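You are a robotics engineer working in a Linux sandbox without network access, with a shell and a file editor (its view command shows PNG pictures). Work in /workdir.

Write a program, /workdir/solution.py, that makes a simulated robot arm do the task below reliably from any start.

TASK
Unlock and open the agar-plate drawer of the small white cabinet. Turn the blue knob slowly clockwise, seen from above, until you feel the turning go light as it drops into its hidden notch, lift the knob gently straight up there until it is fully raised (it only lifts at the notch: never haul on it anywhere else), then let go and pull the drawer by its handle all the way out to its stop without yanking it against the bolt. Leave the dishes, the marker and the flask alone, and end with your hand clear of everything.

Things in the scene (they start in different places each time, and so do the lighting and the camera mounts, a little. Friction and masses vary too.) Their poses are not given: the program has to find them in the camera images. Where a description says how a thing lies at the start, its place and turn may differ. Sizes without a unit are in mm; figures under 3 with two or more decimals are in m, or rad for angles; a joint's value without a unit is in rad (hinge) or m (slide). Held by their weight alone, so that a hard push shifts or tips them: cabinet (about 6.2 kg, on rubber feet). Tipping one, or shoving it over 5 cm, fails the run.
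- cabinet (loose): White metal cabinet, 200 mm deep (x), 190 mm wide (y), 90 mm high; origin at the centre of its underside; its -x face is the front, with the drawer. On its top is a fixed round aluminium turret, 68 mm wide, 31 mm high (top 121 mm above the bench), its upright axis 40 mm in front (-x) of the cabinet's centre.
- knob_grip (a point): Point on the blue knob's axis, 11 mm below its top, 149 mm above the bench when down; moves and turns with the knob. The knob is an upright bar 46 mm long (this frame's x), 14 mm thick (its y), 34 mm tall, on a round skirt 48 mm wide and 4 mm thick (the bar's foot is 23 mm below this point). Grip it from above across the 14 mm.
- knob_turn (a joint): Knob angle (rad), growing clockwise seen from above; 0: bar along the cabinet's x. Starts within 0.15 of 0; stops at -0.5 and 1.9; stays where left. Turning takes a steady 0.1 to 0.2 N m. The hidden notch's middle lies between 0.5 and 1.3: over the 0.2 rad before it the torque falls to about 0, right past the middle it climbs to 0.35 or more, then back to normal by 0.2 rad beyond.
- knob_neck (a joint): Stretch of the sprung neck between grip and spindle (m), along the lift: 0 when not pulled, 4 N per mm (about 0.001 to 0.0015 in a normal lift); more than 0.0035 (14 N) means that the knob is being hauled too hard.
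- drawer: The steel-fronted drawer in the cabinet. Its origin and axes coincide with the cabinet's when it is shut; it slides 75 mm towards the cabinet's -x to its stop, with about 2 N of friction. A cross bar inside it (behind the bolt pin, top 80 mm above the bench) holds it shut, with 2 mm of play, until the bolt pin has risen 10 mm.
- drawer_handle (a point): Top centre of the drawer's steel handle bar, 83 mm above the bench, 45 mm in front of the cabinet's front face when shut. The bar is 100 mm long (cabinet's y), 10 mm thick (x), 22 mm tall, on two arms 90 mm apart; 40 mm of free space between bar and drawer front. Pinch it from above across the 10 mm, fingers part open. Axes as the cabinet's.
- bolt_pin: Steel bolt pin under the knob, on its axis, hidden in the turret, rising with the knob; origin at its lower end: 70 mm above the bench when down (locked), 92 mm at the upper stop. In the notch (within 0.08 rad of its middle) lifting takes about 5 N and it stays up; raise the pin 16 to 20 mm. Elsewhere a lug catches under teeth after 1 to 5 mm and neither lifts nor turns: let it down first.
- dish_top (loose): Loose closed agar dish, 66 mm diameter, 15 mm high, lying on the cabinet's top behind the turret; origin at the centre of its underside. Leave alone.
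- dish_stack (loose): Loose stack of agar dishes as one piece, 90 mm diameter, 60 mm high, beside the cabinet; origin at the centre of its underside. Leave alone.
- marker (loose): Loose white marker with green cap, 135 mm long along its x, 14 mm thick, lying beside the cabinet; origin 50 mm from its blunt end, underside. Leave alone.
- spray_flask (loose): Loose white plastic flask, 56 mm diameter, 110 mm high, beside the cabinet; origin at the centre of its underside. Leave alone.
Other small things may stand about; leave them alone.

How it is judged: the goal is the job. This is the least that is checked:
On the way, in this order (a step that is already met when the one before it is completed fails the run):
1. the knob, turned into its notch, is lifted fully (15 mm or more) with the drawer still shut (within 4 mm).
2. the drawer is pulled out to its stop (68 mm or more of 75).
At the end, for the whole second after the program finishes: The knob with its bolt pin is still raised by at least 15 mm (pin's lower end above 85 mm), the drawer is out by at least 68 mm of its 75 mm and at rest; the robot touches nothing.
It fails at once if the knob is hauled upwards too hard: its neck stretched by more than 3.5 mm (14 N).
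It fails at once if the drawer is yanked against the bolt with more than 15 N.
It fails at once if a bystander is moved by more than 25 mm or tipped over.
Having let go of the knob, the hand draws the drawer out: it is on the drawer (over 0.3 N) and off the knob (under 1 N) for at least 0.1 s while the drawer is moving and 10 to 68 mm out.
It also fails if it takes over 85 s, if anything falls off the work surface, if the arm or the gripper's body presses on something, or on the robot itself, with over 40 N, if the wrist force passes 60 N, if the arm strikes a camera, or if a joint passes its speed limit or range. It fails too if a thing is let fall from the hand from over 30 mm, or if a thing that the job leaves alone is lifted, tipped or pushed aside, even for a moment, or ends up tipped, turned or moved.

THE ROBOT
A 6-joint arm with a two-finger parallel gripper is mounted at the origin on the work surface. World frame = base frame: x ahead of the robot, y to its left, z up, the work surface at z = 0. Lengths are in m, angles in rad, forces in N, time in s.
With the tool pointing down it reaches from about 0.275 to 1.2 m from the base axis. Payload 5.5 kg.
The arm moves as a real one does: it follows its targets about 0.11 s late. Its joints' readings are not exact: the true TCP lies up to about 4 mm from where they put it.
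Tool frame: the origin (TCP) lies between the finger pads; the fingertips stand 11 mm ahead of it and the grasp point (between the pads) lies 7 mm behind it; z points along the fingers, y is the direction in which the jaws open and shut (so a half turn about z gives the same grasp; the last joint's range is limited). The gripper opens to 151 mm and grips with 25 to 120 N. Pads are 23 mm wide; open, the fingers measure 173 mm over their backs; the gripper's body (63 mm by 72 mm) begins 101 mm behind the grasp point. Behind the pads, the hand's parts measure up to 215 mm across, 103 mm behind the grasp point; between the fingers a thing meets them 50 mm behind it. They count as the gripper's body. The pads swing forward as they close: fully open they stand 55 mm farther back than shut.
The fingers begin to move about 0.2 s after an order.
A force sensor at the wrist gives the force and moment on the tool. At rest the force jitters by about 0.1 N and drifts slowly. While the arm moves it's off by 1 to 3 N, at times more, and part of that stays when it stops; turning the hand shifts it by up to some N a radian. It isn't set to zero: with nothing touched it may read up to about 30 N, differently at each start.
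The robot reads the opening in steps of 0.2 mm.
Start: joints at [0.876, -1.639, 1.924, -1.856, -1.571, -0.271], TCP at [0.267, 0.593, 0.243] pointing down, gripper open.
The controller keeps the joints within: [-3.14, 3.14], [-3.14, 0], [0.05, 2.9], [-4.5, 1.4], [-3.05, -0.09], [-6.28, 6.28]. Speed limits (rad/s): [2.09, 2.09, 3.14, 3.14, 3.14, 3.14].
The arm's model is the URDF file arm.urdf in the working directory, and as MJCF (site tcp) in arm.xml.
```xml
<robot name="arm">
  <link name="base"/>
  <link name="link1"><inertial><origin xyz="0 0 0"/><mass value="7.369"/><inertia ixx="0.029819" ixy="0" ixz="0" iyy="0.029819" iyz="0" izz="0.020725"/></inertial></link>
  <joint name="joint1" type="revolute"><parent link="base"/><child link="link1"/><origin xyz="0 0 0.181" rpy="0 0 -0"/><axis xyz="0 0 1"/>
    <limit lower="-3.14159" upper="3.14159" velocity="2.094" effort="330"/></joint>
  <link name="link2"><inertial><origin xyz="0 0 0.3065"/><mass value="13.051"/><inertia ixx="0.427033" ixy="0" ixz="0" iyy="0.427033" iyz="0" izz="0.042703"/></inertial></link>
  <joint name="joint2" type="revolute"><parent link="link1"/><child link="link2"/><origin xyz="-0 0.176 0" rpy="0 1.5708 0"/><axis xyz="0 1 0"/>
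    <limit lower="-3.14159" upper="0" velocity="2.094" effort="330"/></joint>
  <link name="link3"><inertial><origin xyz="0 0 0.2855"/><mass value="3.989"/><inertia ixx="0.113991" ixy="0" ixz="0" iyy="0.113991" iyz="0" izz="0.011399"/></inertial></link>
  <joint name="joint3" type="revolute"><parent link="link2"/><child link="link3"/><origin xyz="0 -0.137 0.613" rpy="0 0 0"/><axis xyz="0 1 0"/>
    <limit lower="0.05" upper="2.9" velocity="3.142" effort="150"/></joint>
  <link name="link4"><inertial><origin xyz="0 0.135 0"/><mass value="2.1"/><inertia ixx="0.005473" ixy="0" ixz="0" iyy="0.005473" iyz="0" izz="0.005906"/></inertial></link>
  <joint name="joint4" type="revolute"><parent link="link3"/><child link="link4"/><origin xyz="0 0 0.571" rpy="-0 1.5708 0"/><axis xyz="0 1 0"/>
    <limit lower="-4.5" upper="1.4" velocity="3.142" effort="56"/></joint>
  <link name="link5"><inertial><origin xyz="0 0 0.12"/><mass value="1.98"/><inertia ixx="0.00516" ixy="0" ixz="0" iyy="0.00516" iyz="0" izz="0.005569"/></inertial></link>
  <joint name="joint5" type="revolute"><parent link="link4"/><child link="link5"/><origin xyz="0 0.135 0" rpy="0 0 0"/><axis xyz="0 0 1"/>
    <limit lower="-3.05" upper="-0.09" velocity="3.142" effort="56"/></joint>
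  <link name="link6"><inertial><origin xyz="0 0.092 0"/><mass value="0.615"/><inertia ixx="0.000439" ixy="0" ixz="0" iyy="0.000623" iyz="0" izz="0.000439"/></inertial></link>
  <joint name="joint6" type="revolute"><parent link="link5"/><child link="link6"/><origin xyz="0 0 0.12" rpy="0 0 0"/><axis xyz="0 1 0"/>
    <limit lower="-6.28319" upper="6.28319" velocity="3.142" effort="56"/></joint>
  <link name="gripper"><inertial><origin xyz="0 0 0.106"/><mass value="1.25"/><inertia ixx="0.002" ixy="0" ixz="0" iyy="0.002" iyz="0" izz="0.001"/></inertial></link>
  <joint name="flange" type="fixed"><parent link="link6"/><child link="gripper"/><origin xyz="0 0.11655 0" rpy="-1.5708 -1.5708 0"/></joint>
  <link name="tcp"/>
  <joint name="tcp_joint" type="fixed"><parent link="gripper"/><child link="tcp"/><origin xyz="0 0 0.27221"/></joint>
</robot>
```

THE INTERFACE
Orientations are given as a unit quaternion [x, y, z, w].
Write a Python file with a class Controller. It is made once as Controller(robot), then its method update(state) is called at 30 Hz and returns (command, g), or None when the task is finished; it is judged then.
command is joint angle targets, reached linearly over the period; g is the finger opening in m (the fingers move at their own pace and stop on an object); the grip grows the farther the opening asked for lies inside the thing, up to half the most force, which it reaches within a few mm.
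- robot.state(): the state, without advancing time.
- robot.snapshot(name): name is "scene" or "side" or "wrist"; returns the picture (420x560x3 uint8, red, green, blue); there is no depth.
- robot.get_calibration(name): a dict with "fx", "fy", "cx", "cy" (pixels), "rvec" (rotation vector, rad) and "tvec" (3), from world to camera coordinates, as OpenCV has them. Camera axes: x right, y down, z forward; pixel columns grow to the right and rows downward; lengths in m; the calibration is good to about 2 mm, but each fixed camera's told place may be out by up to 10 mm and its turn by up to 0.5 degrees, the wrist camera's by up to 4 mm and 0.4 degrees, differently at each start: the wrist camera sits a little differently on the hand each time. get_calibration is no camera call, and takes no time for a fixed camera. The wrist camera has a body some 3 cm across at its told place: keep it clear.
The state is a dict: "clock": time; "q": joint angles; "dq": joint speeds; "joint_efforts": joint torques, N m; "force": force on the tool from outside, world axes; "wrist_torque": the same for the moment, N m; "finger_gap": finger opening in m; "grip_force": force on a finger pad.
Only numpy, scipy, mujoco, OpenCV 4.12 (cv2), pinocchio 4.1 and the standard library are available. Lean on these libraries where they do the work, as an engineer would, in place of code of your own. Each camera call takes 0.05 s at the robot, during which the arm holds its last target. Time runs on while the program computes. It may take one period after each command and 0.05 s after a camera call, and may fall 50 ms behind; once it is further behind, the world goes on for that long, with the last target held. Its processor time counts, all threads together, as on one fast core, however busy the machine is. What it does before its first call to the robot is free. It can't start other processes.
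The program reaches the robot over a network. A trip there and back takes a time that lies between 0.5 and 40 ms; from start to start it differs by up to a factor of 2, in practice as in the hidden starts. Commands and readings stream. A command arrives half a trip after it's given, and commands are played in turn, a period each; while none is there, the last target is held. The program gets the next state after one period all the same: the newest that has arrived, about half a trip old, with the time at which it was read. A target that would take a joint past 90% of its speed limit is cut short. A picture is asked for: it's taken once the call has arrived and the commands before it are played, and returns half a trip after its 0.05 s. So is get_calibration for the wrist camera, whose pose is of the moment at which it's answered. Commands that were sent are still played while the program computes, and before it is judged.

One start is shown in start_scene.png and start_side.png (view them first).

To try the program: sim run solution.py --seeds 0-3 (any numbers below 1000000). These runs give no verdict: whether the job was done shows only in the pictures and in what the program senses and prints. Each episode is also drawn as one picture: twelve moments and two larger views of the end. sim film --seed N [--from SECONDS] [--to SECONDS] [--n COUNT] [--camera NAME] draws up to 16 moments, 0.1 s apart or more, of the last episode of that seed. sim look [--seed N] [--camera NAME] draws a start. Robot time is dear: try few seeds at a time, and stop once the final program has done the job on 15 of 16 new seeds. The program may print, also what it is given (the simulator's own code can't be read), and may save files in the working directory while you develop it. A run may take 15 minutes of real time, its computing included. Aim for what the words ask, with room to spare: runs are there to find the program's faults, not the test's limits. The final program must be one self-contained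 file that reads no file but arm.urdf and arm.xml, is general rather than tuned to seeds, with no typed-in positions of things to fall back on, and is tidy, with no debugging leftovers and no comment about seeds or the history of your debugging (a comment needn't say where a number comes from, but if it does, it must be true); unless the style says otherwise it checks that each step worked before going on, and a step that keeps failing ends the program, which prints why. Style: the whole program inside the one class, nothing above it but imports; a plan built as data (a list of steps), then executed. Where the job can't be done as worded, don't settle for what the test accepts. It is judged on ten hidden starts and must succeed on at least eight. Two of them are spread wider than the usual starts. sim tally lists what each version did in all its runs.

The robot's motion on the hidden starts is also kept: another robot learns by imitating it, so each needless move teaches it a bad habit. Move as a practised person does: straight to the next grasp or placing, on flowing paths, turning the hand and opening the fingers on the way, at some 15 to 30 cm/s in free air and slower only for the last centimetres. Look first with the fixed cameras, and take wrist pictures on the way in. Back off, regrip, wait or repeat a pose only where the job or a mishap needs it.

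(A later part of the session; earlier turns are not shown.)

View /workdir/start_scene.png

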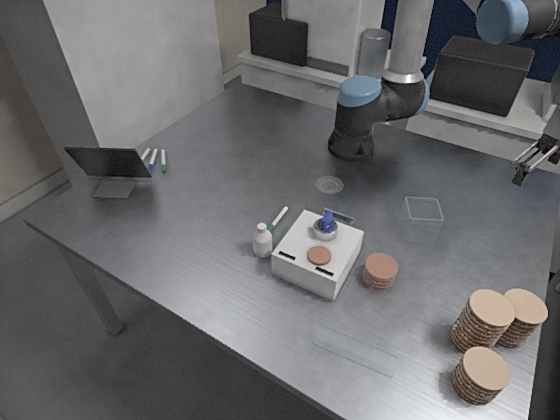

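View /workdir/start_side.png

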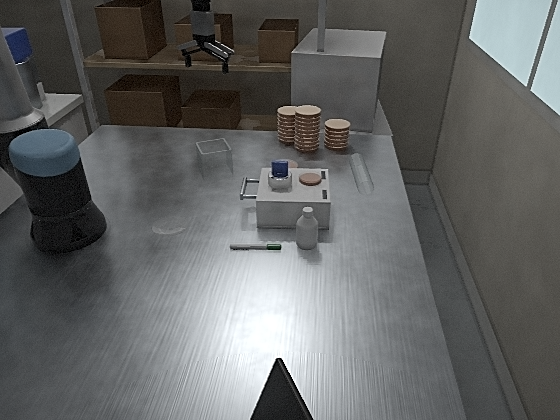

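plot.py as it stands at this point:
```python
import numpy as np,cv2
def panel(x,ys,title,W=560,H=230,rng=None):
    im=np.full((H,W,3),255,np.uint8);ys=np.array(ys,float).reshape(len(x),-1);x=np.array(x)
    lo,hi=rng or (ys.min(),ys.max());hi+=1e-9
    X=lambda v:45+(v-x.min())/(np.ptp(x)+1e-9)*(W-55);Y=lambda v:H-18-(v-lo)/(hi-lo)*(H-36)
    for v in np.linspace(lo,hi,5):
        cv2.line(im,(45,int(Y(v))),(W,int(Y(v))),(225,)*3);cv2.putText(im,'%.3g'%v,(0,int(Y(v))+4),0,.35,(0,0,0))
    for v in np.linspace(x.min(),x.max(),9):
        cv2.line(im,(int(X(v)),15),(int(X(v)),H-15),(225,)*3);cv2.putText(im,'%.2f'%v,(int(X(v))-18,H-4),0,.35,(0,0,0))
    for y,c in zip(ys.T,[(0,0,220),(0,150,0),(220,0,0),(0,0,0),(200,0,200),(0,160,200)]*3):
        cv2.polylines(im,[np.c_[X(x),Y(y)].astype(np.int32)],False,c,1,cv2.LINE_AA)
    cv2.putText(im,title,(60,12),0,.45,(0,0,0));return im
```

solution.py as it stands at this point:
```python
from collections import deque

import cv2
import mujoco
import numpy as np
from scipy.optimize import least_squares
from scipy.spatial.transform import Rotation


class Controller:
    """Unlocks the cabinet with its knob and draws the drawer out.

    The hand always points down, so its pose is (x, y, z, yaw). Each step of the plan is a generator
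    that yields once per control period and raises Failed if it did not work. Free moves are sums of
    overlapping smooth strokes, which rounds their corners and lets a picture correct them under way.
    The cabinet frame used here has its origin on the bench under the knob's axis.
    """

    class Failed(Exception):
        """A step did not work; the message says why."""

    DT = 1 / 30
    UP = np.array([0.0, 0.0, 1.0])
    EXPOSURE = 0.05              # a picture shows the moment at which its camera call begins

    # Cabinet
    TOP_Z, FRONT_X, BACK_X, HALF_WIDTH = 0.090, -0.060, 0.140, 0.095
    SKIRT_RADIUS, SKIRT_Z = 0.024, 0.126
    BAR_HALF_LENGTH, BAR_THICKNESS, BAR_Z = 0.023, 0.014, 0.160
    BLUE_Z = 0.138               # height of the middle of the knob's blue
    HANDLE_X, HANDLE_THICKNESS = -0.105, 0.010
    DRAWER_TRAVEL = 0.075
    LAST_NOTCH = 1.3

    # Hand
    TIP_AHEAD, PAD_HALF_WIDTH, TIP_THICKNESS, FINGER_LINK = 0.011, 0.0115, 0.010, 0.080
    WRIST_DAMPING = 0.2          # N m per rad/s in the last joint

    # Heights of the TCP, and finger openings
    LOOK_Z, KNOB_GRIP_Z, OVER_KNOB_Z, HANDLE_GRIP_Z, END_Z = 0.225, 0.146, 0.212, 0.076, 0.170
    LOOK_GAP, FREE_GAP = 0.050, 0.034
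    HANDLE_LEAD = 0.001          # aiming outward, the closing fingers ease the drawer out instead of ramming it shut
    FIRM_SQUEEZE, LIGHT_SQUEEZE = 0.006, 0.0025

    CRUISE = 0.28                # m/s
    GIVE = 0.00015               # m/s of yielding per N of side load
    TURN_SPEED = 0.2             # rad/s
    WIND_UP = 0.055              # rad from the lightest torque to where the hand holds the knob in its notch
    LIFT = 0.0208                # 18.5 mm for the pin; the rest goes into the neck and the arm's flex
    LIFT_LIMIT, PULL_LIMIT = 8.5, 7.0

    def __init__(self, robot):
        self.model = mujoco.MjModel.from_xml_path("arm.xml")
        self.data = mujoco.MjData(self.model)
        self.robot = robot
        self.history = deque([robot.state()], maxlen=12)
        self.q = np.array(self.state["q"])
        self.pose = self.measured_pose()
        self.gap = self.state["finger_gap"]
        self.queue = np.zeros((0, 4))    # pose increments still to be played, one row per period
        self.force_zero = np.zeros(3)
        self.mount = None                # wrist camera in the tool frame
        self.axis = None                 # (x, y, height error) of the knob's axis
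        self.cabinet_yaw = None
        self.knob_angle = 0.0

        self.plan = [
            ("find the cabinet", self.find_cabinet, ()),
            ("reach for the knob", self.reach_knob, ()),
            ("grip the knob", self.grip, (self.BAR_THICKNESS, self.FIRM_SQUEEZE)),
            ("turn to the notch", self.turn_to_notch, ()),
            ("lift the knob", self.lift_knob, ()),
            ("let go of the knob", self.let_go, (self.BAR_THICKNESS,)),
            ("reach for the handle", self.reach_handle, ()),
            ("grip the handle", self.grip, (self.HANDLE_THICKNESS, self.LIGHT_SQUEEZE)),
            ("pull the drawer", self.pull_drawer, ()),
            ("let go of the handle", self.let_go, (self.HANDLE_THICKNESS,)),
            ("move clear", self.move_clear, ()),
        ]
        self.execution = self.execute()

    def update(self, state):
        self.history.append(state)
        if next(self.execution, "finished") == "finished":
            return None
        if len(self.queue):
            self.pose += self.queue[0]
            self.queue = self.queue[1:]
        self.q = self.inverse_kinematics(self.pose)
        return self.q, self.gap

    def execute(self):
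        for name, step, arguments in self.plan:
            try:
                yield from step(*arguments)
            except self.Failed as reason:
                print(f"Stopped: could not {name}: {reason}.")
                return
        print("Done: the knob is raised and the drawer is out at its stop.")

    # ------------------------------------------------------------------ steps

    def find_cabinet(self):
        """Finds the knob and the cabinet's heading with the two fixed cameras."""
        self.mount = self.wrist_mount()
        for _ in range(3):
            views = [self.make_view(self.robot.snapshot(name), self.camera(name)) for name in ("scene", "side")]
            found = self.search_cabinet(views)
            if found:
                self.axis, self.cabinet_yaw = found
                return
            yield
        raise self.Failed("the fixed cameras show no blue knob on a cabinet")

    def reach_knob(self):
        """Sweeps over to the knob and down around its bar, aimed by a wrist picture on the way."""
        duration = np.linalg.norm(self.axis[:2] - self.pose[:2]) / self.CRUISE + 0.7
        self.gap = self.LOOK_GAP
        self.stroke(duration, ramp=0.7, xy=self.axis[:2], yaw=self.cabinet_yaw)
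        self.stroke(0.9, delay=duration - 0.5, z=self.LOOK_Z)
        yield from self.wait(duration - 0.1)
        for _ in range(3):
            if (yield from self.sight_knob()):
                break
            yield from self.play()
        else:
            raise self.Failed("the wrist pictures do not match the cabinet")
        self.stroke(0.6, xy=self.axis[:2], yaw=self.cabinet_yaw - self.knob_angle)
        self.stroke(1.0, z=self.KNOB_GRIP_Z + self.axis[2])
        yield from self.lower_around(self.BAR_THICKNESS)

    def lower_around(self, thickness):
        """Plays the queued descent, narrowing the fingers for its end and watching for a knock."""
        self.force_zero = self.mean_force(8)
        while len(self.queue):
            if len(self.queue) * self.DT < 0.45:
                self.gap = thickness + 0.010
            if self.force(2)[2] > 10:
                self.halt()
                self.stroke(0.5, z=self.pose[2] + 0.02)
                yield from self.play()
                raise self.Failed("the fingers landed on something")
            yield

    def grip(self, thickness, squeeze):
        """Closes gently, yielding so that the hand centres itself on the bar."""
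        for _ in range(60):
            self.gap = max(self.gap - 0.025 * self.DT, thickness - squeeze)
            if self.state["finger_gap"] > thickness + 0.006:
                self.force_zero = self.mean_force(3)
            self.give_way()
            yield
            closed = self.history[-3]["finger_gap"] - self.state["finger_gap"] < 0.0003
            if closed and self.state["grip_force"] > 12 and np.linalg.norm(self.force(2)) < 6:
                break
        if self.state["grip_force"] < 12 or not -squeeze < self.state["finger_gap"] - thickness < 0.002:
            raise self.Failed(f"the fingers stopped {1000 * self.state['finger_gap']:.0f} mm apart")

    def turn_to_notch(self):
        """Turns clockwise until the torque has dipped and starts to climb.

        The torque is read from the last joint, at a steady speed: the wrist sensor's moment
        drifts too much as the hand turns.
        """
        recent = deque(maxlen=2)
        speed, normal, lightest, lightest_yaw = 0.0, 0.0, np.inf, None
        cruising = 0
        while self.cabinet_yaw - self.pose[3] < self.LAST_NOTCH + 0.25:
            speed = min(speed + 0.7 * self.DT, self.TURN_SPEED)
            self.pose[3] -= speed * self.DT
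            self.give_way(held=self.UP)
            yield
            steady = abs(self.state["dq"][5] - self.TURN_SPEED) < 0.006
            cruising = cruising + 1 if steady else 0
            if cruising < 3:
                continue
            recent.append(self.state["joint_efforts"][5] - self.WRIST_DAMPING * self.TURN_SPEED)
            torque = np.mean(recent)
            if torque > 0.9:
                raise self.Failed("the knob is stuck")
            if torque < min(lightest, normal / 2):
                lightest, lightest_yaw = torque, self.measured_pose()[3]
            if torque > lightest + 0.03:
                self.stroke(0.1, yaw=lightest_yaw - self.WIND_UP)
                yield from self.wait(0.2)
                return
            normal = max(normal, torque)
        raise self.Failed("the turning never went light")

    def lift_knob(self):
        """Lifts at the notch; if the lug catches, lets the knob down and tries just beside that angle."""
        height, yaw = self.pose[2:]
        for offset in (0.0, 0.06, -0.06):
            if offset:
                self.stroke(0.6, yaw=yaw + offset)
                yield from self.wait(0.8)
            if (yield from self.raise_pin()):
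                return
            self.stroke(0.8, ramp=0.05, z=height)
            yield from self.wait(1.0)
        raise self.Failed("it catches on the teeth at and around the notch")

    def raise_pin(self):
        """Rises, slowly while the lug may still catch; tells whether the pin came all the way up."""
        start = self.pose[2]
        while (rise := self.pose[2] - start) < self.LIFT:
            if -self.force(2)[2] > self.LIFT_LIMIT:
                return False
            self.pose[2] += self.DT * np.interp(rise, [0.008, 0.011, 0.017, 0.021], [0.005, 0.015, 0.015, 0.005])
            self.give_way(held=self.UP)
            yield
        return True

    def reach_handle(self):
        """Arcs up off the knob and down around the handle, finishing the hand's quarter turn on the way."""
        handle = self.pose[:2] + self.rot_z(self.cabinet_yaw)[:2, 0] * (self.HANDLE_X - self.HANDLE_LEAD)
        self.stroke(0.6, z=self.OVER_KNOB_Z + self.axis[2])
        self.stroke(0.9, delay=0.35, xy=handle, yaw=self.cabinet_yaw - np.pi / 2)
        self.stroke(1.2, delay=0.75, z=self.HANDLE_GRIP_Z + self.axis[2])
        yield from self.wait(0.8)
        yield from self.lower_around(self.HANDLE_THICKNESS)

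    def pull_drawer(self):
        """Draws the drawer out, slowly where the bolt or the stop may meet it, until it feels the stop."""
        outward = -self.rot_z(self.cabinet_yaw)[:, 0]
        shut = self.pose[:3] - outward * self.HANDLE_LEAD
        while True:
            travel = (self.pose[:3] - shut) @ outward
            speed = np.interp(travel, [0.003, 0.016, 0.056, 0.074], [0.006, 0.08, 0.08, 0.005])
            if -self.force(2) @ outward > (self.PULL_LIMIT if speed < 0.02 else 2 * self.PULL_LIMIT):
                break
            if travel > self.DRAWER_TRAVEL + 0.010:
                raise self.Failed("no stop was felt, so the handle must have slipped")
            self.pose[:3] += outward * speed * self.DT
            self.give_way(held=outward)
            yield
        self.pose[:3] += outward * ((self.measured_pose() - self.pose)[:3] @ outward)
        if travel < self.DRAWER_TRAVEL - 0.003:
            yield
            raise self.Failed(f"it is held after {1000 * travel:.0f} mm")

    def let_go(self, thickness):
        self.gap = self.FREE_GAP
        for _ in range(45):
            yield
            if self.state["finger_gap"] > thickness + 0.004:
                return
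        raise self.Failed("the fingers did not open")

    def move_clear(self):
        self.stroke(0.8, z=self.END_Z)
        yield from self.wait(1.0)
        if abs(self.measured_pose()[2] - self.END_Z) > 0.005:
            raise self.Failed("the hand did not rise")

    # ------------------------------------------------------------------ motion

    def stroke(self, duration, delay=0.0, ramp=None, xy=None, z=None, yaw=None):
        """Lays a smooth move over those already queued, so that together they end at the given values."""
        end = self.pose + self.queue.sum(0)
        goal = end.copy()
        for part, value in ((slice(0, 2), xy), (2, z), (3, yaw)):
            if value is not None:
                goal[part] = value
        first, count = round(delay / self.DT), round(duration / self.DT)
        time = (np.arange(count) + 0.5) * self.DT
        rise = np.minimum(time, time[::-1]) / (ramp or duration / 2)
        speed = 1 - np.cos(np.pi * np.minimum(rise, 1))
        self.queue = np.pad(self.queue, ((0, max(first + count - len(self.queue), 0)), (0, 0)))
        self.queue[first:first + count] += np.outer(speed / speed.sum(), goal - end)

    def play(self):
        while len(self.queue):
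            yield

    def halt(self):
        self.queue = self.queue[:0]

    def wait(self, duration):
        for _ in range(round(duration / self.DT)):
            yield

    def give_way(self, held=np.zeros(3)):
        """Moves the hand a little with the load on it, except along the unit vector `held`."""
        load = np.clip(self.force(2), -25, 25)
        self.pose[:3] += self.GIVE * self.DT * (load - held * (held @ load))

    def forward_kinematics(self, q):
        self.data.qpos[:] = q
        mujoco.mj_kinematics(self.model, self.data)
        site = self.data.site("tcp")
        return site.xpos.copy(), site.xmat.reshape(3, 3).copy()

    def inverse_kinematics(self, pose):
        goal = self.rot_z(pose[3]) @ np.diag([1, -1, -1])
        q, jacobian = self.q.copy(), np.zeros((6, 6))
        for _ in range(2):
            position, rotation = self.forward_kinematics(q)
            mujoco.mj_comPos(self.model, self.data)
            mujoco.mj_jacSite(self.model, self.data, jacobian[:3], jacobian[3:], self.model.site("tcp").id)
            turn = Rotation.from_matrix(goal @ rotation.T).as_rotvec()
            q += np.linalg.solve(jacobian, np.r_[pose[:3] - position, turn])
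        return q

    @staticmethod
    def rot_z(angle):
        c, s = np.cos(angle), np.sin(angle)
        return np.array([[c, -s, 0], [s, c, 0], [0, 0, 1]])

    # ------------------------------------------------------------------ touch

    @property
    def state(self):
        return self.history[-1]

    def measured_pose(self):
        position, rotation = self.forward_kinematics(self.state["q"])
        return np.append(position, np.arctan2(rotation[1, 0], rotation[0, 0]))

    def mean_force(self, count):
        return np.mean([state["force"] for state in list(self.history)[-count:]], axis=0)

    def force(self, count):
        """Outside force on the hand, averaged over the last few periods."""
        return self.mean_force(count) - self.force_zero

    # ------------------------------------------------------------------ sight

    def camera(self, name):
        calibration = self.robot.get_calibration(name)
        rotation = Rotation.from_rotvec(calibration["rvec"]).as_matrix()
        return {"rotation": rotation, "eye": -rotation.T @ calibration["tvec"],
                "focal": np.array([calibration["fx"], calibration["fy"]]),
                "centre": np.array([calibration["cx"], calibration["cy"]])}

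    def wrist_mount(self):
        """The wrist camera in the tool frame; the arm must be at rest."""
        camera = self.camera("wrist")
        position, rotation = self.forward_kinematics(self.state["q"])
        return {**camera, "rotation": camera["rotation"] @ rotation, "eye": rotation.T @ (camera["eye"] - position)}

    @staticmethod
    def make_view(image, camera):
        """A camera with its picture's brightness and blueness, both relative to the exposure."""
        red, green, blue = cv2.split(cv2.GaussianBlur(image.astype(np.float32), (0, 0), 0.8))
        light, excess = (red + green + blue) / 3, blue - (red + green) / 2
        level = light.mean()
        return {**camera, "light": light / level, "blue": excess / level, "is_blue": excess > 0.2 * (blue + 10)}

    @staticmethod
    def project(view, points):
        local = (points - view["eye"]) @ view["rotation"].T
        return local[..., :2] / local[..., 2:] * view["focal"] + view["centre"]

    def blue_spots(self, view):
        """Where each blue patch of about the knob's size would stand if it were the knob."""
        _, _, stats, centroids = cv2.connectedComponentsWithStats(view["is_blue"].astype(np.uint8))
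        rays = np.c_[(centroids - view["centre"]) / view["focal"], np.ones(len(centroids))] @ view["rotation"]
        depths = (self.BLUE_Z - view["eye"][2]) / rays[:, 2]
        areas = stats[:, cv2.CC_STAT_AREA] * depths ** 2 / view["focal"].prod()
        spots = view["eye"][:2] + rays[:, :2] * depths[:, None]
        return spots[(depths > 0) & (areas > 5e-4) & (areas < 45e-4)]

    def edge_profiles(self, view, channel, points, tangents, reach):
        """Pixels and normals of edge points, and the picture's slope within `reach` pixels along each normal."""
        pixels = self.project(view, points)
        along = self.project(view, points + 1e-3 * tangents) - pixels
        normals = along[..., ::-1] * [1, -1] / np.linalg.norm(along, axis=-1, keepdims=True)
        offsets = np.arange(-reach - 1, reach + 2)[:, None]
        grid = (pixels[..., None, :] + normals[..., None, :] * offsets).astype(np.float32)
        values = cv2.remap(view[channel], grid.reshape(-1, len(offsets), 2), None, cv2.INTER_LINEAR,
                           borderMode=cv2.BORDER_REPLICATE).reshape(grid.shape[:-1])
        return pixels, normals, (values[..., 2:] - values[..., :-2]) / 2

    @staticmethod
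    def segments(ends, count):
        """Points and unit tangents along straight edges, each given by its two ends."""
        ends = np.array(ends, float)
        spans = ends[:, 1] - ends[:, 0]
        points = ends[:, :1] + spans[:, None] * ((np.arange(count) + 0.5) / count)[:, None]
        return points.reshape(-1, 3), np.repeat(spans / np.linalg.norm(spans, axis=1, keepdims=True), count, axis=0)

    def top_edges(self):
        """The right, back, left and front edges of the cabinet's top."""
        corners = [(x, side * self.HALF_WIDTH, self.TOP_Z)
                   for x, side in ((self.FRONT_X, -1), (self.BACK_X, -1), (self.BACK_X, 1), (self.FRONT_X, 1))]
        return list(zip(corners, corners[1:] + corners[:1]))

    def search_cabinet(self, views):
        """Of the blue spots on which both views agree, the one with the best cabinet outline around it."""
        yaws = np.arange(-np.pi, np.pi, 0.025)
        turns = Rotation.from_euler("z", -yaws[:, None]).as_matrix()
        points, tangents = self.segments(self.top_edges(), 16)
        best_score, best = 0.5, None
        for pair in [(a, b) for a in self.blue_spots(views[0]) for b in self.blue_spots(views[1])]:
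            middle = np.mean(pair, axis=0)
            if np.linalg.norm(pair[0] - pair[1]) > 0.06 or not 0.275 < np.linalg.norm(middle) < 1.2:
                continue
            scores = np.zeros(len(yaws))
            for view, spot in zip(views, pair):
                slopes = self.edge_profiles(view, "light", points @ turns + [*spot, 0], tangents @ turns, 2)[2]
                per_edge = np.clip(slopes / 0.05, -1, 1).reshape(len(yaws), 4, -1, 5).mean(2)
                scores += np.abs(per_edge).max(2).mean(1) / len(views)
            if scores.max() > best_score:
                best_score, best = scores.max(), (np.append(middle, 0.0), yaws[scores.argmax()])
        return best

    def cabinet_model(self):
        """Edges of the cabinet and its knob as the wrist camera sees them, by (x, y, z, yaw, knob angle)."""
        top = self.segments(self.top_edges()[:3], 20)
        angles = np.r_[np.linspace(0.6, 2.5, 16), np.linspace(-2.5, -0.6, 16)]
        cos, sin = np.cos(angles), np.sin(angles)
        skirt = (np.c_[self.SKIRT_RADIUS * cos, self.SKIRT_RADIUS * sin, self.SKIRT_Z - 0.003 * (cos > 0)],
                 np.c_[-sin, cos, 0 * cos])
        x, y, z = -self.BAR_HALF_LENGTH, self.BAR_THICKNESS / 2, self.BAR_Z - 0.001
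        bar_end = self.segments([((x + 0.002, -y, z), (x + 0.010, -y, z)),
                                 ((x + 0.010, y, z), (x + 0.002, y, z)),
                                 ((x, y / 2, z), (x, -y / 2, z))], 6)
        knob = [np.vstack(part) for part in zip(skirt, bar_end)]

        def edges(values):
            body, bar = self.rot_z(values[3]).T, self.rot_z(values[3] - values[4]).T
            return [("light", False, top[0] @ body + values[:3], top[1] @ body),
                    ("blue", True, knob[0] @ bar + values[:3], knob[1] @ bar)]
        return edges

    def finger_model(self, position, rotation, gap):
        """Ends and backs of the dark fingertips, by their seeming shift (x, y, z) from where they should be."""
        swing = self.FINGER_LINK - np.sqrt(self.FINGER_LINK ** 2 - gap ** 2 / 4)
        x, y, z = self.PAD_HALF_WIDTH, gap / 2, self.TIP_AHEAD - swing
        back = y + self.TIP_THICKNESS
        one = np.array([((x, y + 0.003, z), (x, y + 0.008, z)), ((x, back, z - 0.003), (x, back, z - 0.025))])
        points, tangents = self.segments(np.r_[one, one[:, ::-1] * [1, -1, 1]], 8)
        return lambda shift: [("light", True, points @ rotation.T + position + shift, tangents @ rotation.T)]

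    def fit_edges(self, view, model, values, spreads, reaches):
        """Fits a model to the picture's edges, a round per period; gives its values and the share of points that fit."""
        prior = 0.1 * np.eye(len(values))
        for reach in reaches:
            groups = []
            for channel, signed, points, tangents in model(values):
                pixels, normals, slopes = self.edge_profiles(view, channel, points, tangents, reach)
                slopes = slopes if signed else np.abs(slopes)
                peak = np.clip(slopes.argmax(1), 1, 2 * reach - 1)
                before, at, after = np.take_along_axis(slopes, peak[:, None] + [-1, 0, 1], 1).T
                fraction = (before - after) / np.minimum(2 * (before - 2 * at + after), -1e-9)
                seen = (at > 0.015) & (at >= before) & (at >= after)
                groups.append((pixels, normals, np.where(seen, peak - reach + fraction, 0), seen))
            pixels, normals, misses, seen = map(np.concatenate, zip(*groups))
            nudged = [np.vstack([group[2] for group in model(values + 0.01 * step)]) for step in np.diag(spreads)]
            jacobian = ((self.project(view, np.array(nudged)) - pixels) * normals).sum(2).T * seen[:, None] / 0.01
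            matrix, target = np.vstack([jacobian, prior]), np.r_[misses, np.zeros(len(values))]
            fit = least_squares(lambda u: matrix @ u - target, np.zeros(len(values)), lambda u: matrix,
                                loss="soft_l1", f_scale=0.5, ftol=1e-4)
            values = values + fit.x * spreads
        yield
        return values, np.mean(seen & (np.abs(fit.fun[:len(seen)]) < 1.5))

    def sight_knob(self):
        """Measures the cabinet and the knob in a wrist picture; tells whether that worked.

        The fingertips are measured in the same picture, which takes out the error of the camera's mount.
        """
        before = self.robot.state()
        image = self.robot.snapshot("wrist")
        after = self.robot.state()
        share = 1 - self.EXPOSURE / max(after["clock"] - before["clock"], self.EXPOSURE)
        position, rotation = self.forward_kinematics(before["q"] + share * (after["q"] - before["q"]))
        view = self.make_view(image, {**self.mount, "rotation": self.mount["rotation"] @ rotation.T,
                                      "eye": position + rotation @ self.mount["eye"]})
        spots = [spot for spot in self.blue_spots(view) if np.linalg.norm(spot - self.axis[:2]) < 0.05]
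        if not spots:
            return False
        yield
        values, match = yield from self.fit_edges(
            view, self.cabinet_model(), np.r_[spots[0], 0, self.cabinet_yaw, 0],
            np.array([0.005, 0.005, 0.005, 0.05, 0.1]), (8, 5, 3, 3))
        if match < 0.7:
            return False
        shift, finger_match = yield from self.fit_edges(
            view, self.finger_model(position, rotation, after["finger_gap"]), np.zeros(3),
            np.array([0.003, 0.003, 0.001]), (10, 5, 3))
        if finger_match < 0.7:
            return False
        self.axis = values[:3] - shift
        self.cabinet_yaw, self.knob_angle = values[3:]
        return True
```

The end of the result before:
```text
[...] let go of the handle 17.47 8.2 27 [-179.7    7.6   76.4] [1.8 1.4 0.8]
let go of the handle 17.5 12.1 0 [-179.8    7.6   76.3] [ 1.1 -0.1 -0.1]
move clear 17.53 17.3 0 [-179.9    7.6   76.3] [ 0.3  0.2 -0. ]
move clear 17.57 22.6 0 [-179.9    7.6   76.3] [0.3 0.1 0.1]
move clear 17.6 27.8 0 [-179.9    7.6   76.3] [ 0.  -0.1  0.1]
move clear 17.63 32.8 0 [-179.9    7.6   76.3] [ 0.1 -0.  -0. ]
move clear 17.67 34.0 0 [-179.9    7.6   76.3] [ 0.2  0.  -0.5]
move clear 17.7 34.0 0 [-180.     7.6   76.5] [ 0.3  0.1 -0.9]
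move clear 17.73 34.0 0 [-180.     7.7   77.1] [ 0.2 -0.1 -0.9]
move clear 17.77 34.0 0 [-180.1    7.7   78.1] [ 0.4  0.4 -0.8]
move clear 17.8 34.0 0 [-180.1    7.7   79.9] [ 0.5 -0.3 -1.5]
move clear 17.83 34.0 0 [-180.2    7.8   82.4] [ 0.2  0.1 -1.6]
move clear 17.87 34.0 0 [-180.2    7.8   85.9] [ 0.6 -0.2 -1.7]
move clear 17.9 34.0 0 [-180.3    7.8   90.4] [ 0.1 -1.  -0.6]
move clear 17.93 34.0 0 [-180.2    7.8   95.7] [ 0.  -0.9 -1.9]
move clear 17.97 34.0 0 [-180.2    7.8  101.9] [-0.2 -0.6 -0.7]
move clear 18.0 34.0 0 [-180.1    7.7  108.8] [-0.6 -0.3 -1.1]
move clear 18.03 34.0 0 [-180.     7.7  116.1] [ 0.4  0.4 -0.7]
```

```bash
cd /workdir; cat > ed.py <<'E'
s=open('solution.py').read()
def rep(a,b):
    global s
    assert s.count(a)==1,a
    s=s.replace(a,b)
def block(a,b,new):
    global s
    s=s[:s.index(a)]+new+s[s.index(b):]
rep('= 0.225, 0.146','= 0.208, 0.146')
rep('''        self.stroke(0.9, delay=duration - 0.5, z=self.LOOK_Z)
        yield from self.wait(duration - 0.1)''','''        self.stroke(1.2, delay=duration - 0.6, z=self.LOOK_Z)
        yield from self.wait(duration - 0.15)''')
rep('''        self.stroke(0.9, delay=0.35, xy=handle, yaw=self.cabinet_yaw - np.pi / 2)
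''','''        self.stroke(0.9, delay=0.35, xy=handle)
        self.stroke(1.2, delay=0.35, ramp=0.4, yaw=self.cabinet_yaw - np.pi / 2)
''')
rep('(0.0, 0.06, -0.06)','(0.0, 0.12, -0.12)')
rep('''        _, _, stats, centroids = cv2.connectedComponentsWithStats(view["is_blue"].astype(np.uint8))
''','''        mask = cv2.morphologyEx(view["is_blue"].astype(np.uint8), cv2.MORPH_CLOSE, np.ones((5, 5), np.uint8))
        _, _, stats, centroids = cv2.connectedComponentsWithStats(mask)
''')
block('    def search_cabinet','    def cabinet_model','''    def search_cabinet(self, views):
        """The blue spot and the heading for which the views best show the cabinet's outline, or None."""
        yaws = np.arange(-np.pi, np.pi, 0.025)
        turns = Rotation.from_euler("z", -yaws[:, None]).as_matrix()
        points, tangents = self.segments(self.top_edges(), 16)
        sightings = []
        for view in views:
            for spot in self.blue_spots(view):
                if 0.275 < np.linalg.norm(spot) < 1.2:
                    slopes = self.edge_profiles(view, "light", points @ turns + [*spot, 0], tangents @ turns, 2)[2]
                    per_edge = np.clip(slopes / 0.05, -1, 1).reshape(len(yaws), 4, -1, 5).mean(2)
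                    sightings.append((spot, np.abs(per_edge).max(2).mean(1)))
        best_score, best = 0.6, None
        for spot, _ in sightings:
            spots, scores = zip(*[other for other in sightings if np.linalg.norm(other[0] - spot) < 0.06])
            total = np.sum(scores, axis=0)
            if total.max() > best_score:
                best_score, best = total.max(), (np.append(np.mean(spots, axis=0), 0.0), yaws[total.argmax()])
        return best

''')
rep('''        if match < 0.7:''','''        if match < 0.6:''')
rep('''        if finger_match < 0.7:
            return False
        self.axis = values[:3] - shift
''','''        self.axis = values[:3] - (shift if finger_match > 0.6 else 0)
''')
rep('''"""Fits a model to the picture's edges, a round per period; gives its values and the share of points that fit."""''','''"""Fits a model to the picture's edges; gives its values and the share of its points that fit."""''')
open('solution.py','w').write(s)
E
python ed.py
cat > off2.py <<'E'
import pickle,glob,time,numpy as np,cv2
from solution import Controller
np.set_printoptions(precision=4,suppress=True,legacy='1.25',linewidth=200)
rng=np.random.default_rng(0)
def spoil(im):
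    return np.clip(im*rng.uniform(.4,1.4)*rng.uniform(.93,1.07,3)+rng.normal(0,3,im.shape),0,255).astype(np.uint8)
class R:
    def state(s):return s.sts.pop(0) if len(s.sts)>1 else s.sts[0]
    def get_calibration(s,n):return s.cal[n]
    def snapshot(s,n):return s.f(s.im[n]) if n!=s.blind else s.im[n]*0+80
    blind=None
for f in sorted(glob.glob('data/c_*')):
    d=pickle.load(open(f,'rb'));r=R();r.sts=[d['state']];N=('scene','side','wrist');r.cal={n:d[n][1] for n in N};r.im={n:d[n][0] for n in N}
    r.f=lambda x:x;c=Controller(r);list(c.find_cabinet());ref=np.r_[c.axis[:2],c.cabinet_yaw];E=[];bad=0
    r.f=spoil
    for r.blind in [None]*10+['scene','side']*3:
        try:list(c.find_cabinet());E.append(np.r_[c.axis[:2],c.cabinet_yaw]-ref)
        except c.Failed:bad+=1
    print(ref,np.abs(E[:10]).max(0),np.abs(E).max(0),bad)
for f in sorted(glob.glob('data/h_*')):
    d=pickle.load(open(f,'rb'));r=R();r.sts=[d['pics'][0][2]];r.cal={'wrist':d['pics'][0][1]};c=Controller(r);c.mount=c.wrist_mount()
    for i in(1,2,3):
        E=[];bad=0
        for k in range(12):
            im,_,a,b,e=d['pics'][i];r.im={'wrist':im};r.sts=[a,b];r.f=spoil if k else lambda x:x
            c.axis=d['p'].copy();c.cabinet_yaw=d['yaw']+(rng.uniform(-.05,.05) if k else 0)
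            g=c.sight_knob()
            try:
                while 1:next(g)
            except StopIteration as e:ok=e.value
            if ok:E.append(np.r_[c.axis,c.cabinet_yaw,c.knob_angle])
            else:bad+=1
        print(i,E[0],np.abs(E-E[0]).max(0),bad)
E
python off2.py
(cat solution.py wrap.txt; echo "    WIND_UP=0.055-0.15; LIFT=0.026") > devA.py;(cat solution.py wrap.txt; echo "    WIND_UP=0.055+0.19") > devB.py; sim run devA.py --seeds 5; sim run devB.py --seeds 5
cat > p5.py <<'E'
import sys,pickle,glob
from plot import *
rows=[]
for f in sorted(glob.glob('data/r_*'))[-2:]:
    d=pickle.load(open(f,'rb'));L=[l for l in d['log'] if l['step']=='lift the knob'];g=lambda k:np.array([l[k] for l in L]);T=g('clock');P=g('meas');F=g('force')-g('f0')
    rows.append(np.hstack([panel(T,np.c_[F[:,2],(P[:,2]-P[0,2])*1e3,(d['yaw']-P[:,3])*10],'Fz, z, angle',H=400,W=700),panel((P[:,2]-P[0,2])*1e3,F[:,2],'F vs z',H=400,W=700)]))
cv2.imwrite('t.png',np.vstack(rows))
E
python p5.py
```

View /workdir/t.png

```text
[ 0.6507 -0.0794  0.0084] [0.0008 0.0007 0.025 ] [0.0017 0.0098 0.025 ] 0
[0.5744 0.2167 0.1834] [0.0006 0.0014 0.025 ] [0.0071 0.0125 0.025 ] 0
[ 0.5467 -0.1309 -0.1666] [0.0003 0.0006 0.025 ] [0.0013 0.0098 0.025 ] 0
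[ 0.6177  0.0665 -0.2166] [0.0005 0.0016 0.05  ] [0.0055 0.0027 0.05  ] 0
[ 0.6592  0.0061 -0.1416] [0.0014 0.0028 0.    ] [0.0031 0.0035 0.05  ] 0
[ 0.5379  0.0848 -0.0666] [0.0005 0.0005 0.    ] [0.0034 0.0042 0.025 ] 0
[ 0.6632 -0.1291 -0.0416] [0.0005 0.0008 0.025 ] [0.004  0.0008 0.025 ] 0
[ 0.6497  0.1061 -0.1416] [0.0005 0.0003 0.025 ] [0.0018 0.003  0.025 ] 0
1 [0.5677 0.2229 0.0002 0.1886 0.078 ] [0.0001 0.0001 0.0004 0.0005 0.0628] 0
2 [0.5677 0.2228 0.0001 0.1882 0.0782] [0.0001 0.0001 0.0003 0.0005 0.0847] 0
3 [0.5679 0.2229 0.0006 0.1877 0.0787] [0.0001 0.0001 0.0003 0.0008 0.0537] 0
1 [ 0.6281  0.0672  0.0006 -0.1852 -0.1544] [0.0001 0.0001 0.0007 0.0005 0.0333] 0
2 [ 0.628   0.0672 -0.0006 -0.1855 -0.1567] [0.0001 0.0001 0.0005 0.0005 0.0841] 0
3 [ 0.6287  0.0668  0.0012 -0.1849 -0.15  ] [0.0004 0.0002 0.0003 0.0018 0.0337] 0
1 [ 0.6476 -0.0777  0.      0.039  -0.141 ] [0.0002 0.0001 0.0007 0.0008 0.0663] 0
2 [ 0.6477 -0.0778 -0.0001  0.0389 -0.1409] [0.0002 0.0001 0.0006 0.0007 0.0607] 0
3 [ 0.6483 -0.078   0.0011  0.0383 -0.158 ] [0.0002 0.0001 0.0007 0.0018 0.0866] 0
1 [ 0.5421 -0.1434  0.0006 -0.1599 -0.0018] [0.0001 0.0001 0.0004 0.001  0.0321] 0
2 [ 0.5421 -0.1433 -0.0006 -0.1598  0.0016] [0.0001 0.0001 0.0003 0.0006 0.0377] 0
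3 [ 0.5425 -0.1434  0.0011 -0.1597  0.0001] [0.0001 0.0001 0.0005 0.0007 0.0769] 0
1 [ 0.669   0.0088  0.0002 -0.1581  0.0495] [0.0002 0.     0.0006 0.0003 0.0434] 0
2 [ 0.6688  0.0088 -0.0001 -0.1563  0.0487] [0.0003 0.0001 0.0006 0.0013 0.0813] 0
3 [ 0.6697  0.0087  0.0007 -0.1588  0.041 ] [0.0002 0.0003 0.0006 0.0028 0.0553] 3
1 [ 0.5442  0.083   0.0004 -0.0808  0.0666] [0.0002 0.0001 0.0009 0.0006 0.0671] 0
2 [ 0.544   0.083   0.0003 -0.0779  0.0648] [0.0001 0.0001 0.0004 0.0007 0.0553] 0
3 [ 0.5446  0.0832  0.0013 -0.0821  0.0418] [0.0005 0.0003 0.001  0.0027 0.0717] 0
seed 5: ran (26.94 s)
  peaks (forces smoothed over 0.04 s; joint_speed as a share of its limit): {'wrist_N': 15.38, 'joint_speed': 0.35}
  printed:
    Done: the knob is raised and the drawer is out at its stop.
    data/r_225915442.pkl [[0.5466, 0.0823, -0.0006, -0.0784, 0.0741, 0.8636], [0.0029, -0.0011, -0.0006, 1.0]] [0.0, 0.0, 3.93, 4.8, 8.33, 18.5, 18.8, 20.73, 21.53, 24.17, 24.47]
seed 5 drawn, picture: /workdir/pics/film_24_5.png
1 run
seed 5: ran (22.43 s, 0.06 s of it while the program computed)
  peaks (forces smoothed over 0.04 s; joint_speed as a share of its limit): {'wrist_N': 13.96, 'joint_speed': 0.52}
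  printed:
    Done: the knob is raised and the drawer is out at its stop.
    data/r_225958834.pkl [[0.5466, 0.0823, -0.0006, -0.0784, 0.0741, 0.8636], [0.0029, -0.0011, -0.0006, 1.0]] [0.0, 0.0, 3.93, 4.8, 8.33, 13.97, 14.27, 16.2, 17.0, 19.6, 19.9]
seed 5 drawn, picture: /workdir/pics/film_25_5.png
1 run
```

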